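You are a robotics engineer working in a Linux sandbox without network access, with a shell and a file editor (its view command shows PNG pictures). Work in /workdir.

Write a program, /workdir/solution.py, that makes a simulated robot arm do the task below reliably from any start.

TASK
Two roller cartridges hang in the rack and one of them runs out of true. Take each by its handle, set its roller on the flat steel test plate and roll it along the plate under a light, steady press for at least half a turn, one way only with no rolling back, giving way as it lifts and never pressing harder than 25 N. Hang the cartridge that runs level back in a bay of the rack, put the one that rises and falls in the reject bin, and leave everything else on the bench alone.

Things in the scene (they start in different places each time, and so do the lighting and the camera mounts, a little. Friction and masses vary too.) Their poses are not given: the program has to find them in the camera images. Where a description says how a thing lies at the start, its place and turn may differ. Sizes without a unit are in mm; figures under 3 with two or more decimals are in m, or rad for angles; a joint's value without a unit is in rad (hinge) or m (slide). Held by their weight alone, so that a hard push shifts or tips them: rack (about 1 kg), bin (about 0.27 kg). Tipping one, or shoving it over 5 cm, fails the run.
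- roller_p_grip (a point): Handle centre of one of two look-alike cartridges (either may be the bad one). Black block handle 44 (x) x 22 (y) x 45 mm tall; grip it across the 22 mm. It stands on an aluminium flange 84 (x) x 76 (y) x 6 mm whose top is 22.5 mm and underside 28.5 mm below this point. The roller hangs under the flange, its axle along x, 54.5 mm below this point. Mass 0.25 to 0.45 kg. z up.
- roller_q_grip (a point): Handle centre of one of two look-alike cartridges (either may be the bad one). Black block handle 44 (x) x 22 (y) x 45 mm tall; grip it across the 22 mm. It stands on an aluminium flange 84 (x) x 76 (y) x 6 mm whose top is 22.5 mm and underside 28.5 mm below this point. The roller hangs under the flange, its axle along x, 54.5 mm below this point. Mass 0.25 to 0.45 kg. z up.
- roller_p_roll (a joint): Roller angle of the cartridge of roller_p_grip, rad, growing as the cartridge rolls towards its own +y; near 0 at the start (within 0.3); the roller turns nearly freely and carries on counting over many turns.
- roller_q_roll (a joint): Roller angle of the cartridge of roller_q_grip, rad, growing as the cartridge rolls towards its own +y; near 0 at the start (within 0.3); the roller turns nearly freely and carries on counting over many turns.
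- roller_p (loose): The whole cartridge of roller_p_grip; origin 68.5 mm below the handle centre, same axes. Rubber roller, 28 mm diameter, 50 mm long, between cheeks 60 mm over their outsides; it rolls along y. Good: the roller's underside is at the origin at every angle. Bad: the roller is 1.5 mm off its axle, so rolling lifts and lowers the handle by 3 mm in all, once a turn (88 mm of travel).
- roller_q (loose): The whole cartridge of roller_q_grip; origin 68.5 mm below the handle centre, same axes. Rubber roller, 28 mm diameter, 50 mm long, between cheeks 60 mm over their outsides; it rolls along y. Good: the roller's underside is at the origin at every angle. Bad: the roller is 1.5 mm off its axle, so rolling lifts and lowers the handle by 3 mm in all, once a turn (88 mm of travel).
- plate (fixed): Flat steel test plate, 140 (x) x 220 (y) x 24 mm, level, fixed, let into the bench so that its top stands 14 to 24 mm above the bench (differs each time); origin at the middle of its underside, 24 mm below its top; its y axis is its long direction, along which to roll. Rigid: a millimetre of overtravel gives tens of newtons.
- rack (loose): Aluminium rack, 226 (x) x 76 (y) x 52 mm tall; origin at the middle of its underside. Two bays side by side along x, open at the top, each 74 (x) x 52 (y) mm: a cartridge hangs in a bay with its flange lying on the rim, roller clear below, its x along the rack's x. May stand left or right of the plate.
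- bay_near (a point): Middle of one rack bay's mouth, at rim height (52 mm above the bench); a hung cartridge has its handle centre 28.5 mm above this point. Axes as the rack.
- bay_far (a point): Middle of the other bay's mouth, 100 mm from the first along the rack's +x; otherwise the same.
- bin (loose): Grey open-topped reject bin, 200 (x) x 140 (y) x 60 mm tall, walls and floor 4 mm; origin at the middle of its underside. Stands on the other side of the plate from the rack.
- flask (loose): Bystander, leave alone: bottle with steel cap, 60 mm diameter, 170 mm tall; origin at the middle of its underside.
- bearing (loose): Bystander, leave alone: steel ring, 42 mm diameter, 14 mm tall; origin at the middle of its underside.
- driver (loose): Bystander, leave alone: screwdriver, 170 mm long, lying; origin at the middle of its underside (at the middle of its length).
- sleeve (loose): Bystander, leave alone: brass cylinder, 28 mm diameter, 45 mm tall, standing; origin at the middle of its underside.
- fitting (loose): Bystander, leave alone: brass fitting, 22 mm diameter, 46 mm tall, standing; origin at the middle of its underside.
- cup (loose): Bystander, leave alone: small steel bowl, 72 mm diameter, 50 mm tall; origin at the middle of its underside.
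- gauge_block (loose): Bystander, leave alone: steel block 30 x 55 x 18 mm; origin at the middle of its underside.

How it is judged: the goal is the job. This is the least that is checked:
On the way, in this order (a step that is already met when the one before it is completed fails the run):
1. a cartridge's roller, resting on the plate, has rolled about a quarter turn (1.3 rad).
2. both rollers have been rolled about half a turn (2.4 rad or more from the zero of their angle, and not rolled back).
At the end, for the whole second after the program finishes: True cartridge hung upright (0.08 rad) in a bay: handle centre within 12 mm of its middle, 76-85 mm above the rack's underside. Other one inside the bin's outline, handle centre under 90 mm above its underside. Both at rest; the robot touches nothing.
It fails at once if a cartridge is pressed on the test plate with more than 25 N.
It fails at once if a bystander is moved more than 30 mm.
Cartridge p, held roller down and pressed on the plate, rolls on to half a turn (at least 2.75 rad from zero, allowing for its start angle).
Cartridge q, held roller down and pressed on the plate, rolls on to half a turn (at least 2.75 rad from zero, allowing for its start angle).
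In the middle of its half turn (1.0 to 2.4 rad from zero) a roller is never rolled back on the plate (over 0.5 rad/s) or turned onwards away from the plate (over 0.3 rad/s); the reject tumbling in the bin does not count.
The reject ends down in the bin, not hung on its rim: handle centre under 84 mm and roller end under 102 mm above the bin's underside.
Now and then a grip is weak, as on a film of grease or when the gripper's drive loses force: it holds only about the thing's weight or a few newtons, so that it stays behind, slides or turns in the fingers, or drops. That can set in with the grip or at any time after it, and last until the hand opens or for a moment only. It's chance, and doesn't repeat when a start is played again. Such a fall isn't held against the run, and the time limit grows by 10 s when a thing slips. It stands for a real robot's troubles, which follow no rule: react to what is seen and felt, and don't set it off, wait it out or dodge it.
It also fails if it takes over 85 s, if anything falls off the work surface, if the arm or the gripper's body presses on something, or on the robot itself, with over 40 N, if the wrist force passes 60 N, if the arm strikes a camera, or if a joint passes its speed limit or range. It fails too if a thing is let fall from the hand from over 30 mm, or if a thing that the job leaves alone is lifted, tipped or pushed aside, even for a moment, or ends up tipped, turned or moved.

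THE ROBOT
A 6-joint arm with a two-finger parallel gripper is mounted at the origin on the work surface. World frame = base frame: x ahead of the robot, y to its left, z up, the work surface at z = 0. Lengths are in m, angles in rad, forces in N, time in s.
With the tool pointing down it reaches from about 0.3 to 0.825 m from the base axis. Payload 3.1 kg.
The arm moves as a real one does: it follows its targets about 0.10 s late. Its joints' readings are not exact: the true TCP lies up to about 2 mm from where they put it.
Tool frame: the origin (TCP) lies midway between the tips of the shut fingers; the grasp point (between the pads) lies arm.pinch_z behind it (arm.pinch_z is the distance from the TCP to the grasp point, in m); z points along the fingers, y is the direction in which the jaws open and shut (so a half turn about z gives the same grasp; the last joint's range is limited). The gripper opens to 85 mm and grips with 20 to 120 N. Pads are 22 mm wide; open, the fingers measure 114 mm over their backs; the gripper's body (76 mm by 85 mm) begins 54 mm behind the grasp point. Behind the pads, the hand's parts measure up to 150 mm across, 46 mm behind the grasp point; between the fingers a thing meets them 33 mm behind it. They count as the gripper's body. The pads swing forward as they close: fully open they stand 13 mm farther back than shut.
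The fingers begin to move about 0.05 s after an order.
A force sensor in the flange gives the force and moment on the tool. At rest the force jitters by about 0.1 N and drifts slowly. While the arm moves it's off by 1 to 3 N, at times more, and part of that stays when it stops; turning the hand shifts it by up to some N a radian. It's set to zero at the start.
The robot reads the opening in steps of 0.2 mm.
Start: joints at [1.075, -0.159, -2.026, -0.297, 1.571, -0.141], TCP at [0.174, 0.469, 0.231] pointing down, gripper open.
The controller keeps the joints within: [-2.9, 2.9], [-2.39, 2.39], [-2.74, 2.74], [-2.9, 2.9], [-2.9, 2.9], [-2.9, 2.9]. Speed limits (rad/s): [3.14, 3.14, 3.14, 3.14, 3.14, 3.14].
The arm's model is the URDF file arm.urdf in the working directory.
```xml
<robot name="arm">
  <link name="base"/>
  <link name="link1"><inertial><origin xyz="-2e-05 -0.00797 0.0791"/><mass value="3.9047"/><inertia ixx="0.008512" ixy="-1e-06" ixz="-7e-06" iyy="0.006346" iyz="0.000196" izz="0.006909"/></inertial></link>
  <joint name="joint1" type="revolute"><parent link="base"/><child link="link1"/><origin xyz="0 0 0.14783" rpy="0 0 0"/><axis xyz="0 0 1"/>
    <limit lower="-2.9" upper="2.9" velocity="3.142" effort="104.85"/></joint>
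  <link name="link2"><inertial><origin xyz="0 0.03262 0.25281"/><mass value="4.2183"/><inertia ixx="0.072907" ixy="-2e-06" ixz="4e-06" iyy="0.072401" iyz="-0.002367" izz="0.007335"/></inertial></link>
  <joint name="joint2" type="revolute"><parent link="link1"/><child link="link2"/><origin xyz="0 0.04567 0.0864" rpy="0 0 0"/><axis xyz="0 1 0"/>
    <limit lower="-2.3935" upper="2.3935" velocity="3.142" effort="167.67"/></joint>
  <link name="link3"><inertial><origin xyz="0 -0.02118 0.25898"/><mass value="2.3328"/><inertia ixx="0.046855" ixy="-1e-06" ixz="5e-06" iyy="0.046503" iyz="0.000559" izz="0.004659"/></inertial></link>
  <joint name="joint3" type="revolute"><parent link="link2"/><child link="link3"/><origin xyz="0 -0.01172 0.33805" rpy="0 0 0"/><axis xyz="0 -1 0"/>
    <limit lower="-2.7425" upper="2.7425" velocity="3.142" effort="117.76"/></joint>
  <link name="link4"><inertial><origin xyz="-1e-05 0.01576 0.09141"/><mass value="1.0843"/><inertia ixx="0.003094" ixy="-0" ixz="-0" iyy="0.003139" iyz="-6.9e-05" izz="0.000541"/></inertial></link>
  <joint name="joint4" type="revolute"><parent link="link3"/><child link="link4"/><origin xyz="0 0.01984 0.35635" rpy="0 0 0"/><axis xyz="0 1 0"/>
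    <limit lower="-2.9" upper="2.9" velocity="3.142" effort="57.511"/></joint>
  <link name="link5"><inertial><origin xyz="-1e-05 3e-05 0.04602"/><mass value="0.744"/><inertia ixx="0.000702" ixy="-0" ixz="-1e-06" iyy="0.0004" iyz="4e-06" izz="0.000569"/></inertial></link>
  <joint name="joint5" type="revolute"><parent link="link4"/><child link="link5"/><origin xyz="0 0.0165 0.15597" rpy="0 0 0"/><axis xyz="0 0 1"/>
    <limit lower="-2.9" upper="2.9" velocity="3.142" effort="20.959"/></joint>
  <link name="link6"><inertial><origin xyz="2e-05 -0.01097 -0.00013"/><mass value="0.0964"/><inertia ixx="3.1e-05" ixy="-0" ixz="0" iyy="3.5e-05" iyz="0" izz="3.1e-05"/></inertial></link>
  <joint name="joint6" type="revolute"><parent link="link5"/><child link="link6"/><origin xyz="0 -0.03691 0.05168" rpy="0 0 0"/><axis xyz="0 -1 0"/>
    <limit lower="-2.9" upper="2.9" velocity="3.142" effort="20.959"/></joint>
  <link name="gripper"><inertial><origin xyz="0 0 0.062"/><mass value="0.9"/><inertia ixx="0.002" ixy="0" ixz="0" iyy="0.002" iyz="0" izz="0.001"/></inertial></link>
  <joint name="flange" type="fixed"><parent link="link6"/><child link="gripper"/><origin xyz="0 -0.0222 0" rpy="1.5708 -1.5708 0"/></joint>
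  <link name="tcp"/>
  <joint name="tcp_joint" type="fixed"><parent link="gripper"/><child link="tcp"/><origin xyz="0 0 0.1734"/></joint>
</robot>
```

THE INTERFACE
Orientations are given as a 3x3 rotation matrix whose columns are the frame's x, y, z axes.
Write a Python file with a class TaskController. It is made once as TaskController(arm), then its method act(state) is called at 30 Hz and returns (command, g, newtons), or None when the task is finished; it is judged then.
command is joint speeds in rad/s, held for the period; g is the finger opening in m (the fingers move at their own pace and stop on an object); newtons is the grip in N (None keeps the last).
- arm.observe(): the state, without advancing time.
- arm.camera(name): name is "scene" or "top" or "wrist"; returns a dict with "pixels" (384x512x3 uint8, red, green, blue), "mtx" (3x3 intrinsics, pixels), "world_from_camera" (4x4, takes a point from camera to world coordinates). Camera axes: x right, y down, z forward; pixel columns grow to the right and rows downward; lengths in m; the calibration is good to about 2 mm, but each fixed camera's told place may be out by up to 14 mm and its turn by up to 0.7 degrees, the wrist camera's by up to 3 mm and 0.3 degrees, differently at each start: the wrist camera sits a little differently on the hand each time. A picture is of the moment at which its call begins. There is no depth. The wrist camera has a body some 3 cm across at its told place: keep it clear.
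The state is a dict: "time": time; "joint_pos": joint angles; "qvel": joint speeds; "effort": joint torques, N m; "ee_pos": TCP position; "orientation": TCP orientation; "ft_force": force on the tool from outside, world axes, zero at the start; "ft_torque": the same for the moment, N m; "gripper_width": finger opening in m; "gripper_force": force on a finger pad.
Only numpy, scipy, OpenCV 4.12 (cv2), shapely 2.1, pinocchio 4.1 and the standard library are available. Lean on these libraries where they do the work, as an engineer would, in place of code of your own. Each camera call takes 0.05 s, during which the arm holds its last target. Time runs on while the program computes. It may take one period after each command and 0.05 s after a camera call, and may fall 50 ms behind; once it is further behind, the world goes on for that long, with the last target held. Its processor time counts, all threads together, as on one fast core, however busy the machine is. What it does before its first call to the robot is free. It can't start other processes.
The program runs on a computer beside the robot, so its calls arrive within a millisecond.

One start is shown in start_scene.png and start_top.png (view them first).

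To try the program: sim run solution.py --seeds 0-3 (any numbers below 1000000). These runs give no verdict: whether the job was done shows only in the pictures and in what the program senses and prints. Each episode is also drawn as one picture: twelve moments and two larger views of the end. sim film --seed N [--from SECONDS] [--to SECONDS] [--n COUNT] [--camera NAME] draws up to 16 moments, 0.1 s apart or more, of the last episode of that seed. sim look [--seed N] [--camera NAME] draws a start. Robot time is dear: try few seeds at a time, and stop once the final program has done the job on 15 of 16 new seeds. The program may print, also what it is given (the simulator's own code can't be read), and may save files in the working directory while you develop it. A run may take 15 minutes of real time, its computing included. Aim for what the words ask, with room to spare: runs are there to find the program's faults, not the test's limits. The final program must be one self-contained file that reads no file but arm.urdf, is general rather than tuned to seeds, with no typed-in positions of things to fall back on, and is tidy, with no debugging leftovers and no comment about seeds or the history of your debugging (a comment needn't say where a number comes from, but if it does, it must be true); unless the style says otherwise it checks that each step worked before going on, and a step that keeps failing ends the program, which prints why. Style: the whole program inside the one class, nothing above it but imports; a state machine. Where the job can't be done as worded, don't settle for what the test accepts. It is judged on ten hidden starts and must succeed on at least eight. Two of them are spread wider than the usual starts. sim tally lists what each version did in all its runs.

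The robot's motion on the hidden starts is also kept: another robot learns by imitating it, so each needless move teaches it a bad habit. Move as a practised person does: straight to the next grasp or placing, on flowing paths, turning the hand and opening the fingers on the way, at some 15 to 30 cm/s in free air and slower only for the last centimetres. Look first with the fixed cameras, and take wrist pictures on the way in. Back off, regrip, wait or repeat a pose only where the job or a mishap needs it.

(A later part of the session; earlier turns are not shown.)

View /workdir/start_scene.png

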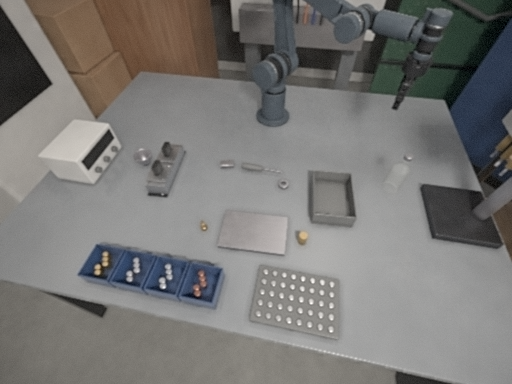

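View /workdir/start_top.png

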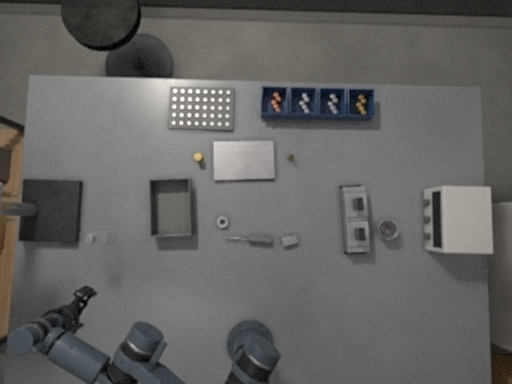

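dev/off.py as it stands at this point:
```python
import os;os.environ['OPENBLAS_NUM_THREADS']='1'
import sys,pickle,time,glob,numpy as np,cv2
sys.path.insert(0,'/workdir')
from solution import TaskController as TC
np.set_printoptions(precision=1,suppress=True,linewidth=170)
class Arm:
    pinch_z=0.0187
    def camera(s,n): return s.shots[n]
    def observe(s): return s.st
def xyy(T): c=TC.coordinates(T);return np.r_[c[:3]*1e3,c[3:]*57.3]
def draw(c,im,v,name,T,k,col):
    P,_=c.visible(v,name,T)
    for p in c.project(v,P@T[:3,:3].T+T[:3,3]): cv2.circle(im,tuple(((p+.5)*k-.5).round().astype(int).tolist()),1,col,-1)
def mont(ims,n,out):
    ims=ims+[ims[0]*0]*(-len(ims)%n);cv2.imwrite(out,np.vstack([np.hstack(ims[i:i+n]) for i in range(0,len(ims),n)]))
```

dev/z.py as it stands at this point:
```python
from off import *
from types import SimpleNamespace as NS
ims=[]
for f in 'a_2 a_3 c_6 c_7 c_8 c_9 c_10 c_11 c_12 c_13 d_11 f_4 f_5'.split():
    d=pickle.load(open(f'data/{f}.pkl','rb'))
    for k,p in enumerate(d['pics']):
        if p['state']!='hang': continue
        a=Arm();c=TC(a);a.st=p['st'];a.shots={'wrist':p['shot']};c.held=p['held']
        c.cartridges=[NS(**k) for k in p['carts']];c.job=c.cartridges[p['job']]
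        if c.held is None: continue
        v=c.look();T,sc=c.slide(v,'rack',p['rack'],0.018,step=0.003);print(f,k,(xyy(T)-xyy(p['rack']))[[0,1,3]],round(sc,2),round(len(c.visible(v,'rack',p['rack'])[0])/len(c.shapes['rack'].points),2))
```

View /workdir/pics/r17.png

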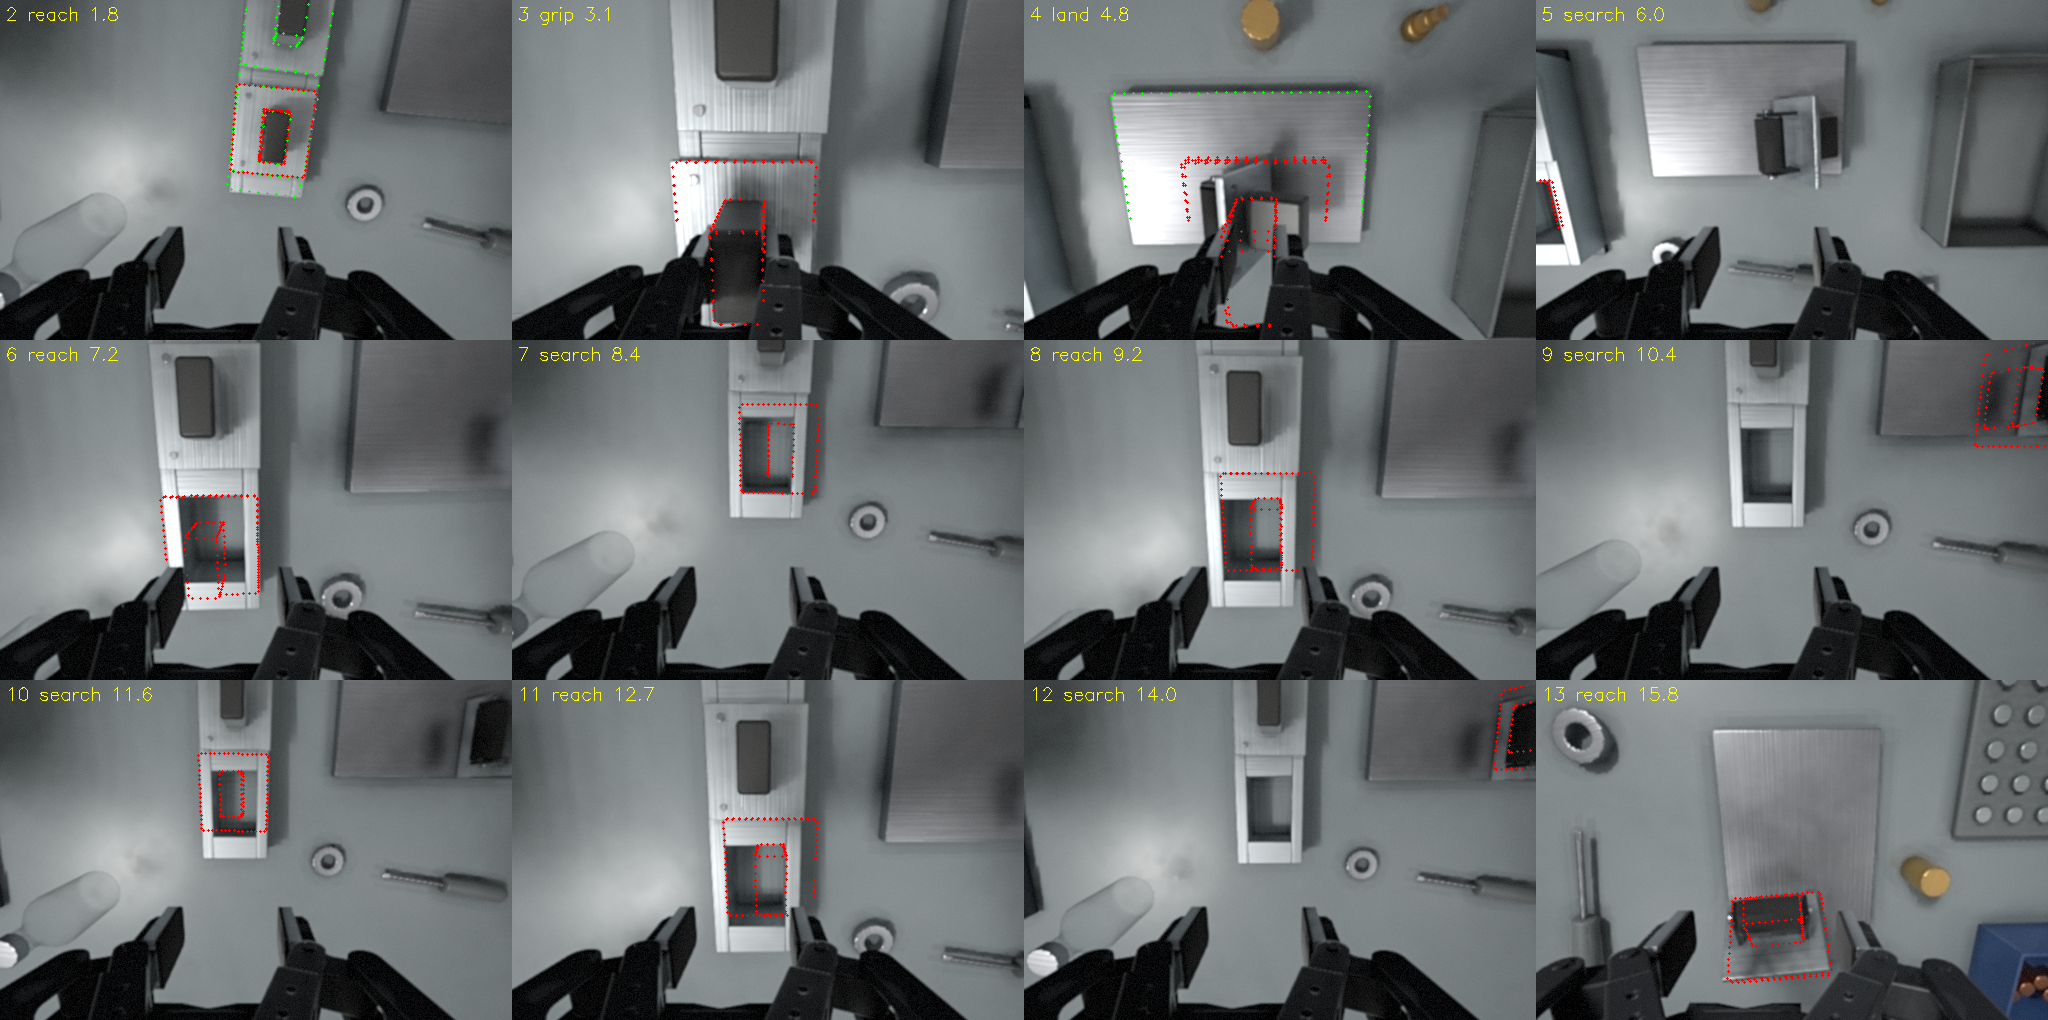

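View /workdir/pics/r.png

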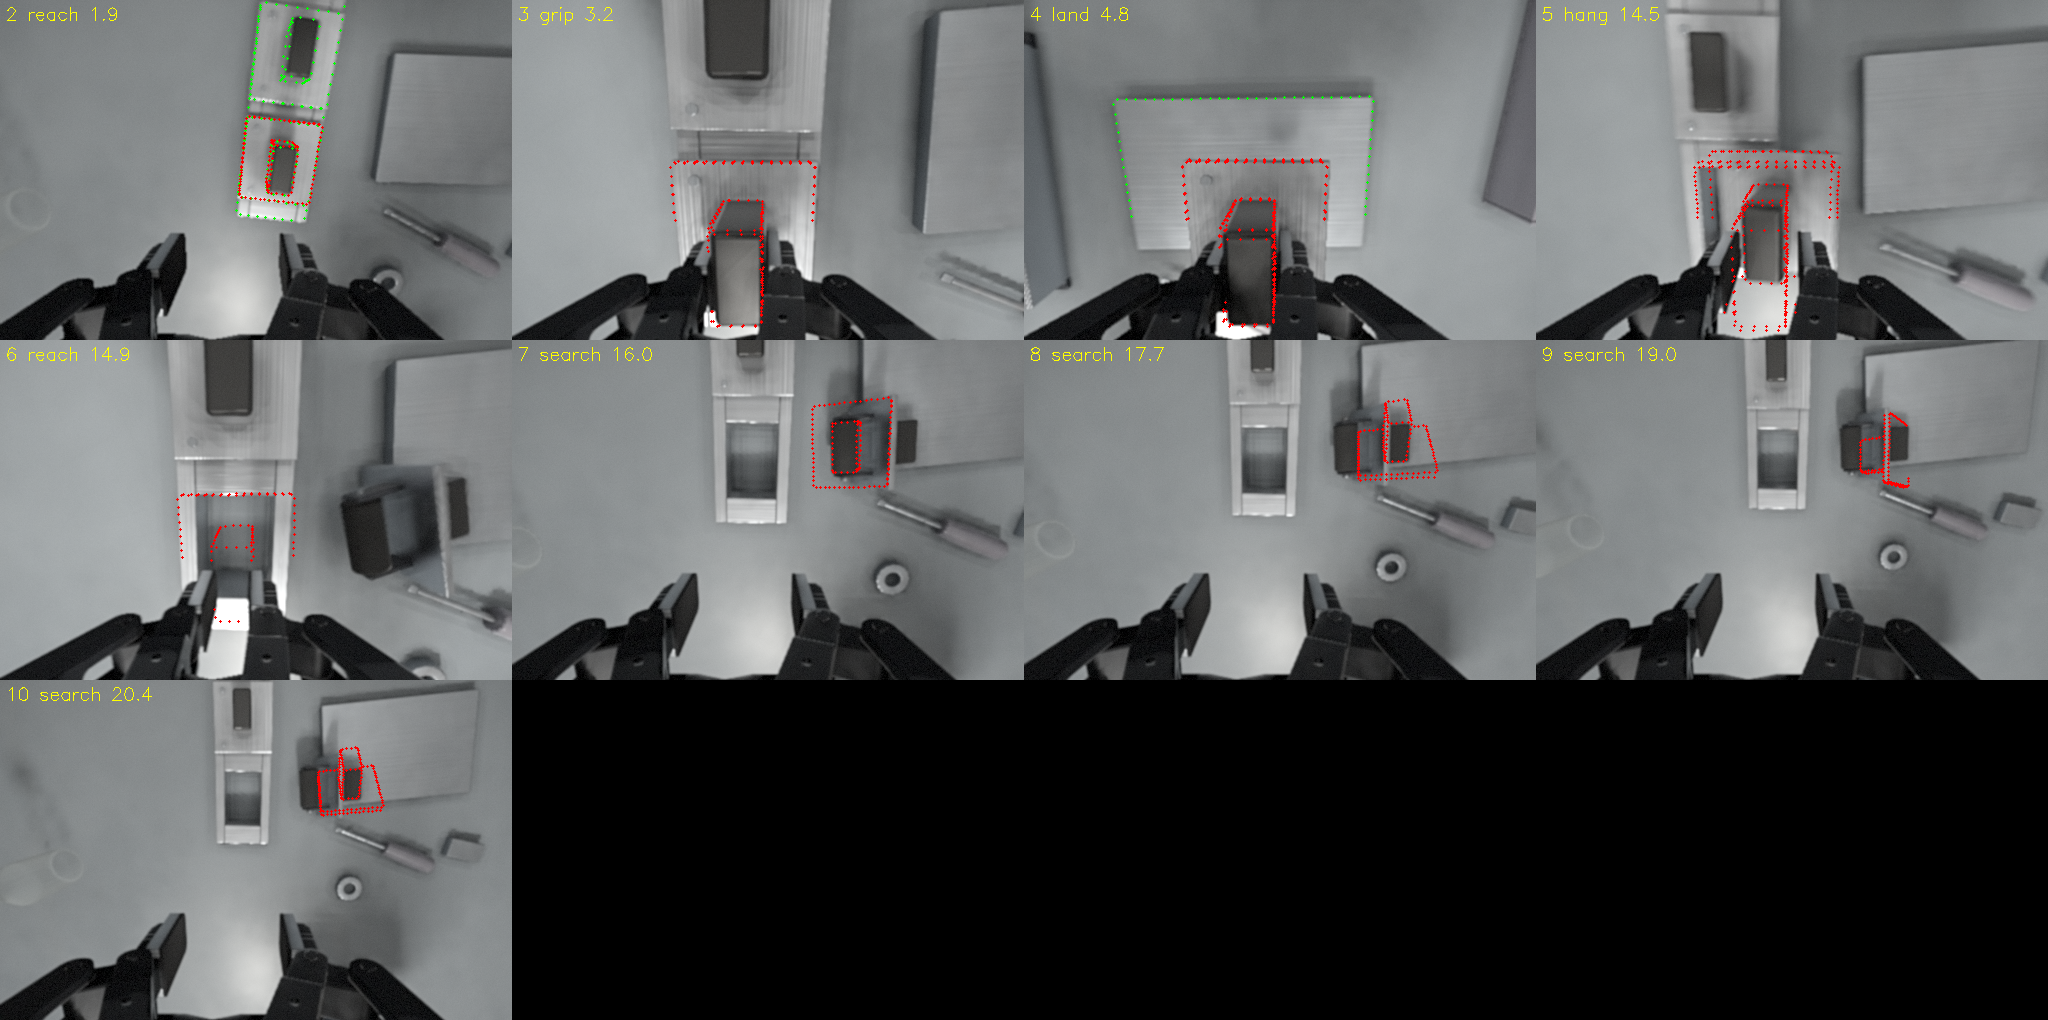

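```bash
cd /workdir && ls data | tr '\n' ' '; cat > dev/z.py <<'E'
from off import *
a=Arm();c=TC(a)
ims=[]
for f,k,(x,y) in [('h_17',5,(260,140)),('h_17',13,(235,255)),('h_18',6,(410,185)),('h_18',7,(350,105)),('h_17',7,(265,110)),('h_17',2,(275,135))]:
    p=pickle.load(open(f'data/{f}.pkl','rb'))['pics'][k];im=p['shot']['pixels'][:,:,::-1]
    ims.append(cv2.resize(im[y-80:y+80,x-80:x+80],None,fx=4,fy=4,interpolation=cv2.INTER_CUBIC))
    g=cv2.cvtColor(im,cv2.COLOR_BGR2GRAY);print(f,k,np.median(g[:220]),np.percentile(g[y-60:y+60,x-60:x+60],[1,5,10,20,50]))
print(np.linalg.inv(c.forward(p['st']['joint_pos']))@p['shot']['world_from_camera']*1000,p['shot']['mtx'])
mont(ims,3,'pics/r.png')
for f in sorted(glob.glob('data/[a-h]_*.pkl')):
    L=pickle.load(open(f,'rb'))['log']
    if 'state' not in L[0]: continue
    w=[(l['state'],round(l['time'],1),round(l['gripper_force'])) for l in L if l['state'] in('land','roll','hang','discard') and l['gripper_force']<45 and 0.018<l['gripper_width']<0.0225]
    print(f,len(w),w[:3],w[-2:])
E
python3 dev/z.py
```

View /workdir/pics/r.png

```text
a_2.pkl a_3.pkl b_4.pkl b_5.pkl c_10.pkl c_11.pkl c_12.pkl c_13.pkl c_6.pkl c_7.pkl c_8.pkl c_9.pkl d_11.pkl e1_0.pkl e1_1.pkl e1_2.pkl e2_0.pkl e2_1.pkl f_4.pkl f_5.pkl g_14.pkl g_15.pkl g_16.pkl h_17.pkl h_18.pkl s0.pkl s1.pkl s10.pkl s11.pkl s12.pkl s13.pkl s14.pkl s15.pkl s16.pkl s17.pkl s18.pkl s19.pkl s2.pkl s3.pkl s4.pkl s5.pkl s6.pkl s7.pkl s8.pkl s9.pkl h_17 5 121.0 [ 26.  35.  48.  74. 112.]
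h_17 13 133.0 [ 38.  47.  50.  67. 103.]
h_18 6 142.0 [25. 31. 35. 40. 69.]
h_18 7 138.0 [ 42.  49.  52.  62. 108.]
h_17 7 124.0 [ 40.  54.  64.  73. 122.]
h_17 2 124.0 [ 48.  60.  71.  87. 132.]
[[    0.5  -962.2  -272.3    68. ]
 [-1000.     -0.9     1.1   -12.3]
 [   -1.3   272.3  -962.2   127. ]
 [    0.      0.      0.   1000. ]] [[292.4   0.  254.8]
 [  0.  292.4 190.2]
 [  0.    0.    1. ]]
data/a_2.pkl 0 [] []
data/a_3.pkl 0 [] []
data/b_4.pkl 2 [('land', 6.1, 0), ('discard', 41.7, 0)] [('land', 6.1, 0), ('discard', 41.7, 0)]
data/b_5.pkl 2 [('land', 4.6, 0), ('discard', 30.4, 0)] [('land', 4.6, 0), ('discard', 30.4, 0)]
data/c_10.pkl 0 [] []
data/c_11.pkl 0 [] []
data/c_12.pkl 0 [] []
data/c_13.pkl 0 [] []
data/c_6.pkl 0 [] []
data/c_7.pkl 0 [] []
data/c_8.pkl 0 [] []
data/c_9.pkl 0 [] []
data/d_11.pkl 337 [('land', 3.0, 38), ('land', 3.0, 29), ('land', 3.0, 27)] [('roll', 33.8, 6), ('discard', 37.3, 5)]
data/f_4.pkl 2 [('land', 6.1, 0), ('discard', 41.7, 0)] [('land', 6.1, 0), ('discard', 41.7, 0)]
data/f_5.pkl 2 [('land', 4.6, 0), ('discard', 30.4, 0)] [('land', 4.6, 0), ('discard', 30.4, 0)]
data/g_14.pkl 0 [] []
data/g_15.pkl 0 [] []
data/g_16.pkl 0 [] []
data/h_17.pkl 1 [('land', 4.8, 0)] [('land', 4.8, 0)]
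data/h_18.pkl 1 [('hang', 14.7, 0)] [('hang', 14.7, 0)]
```

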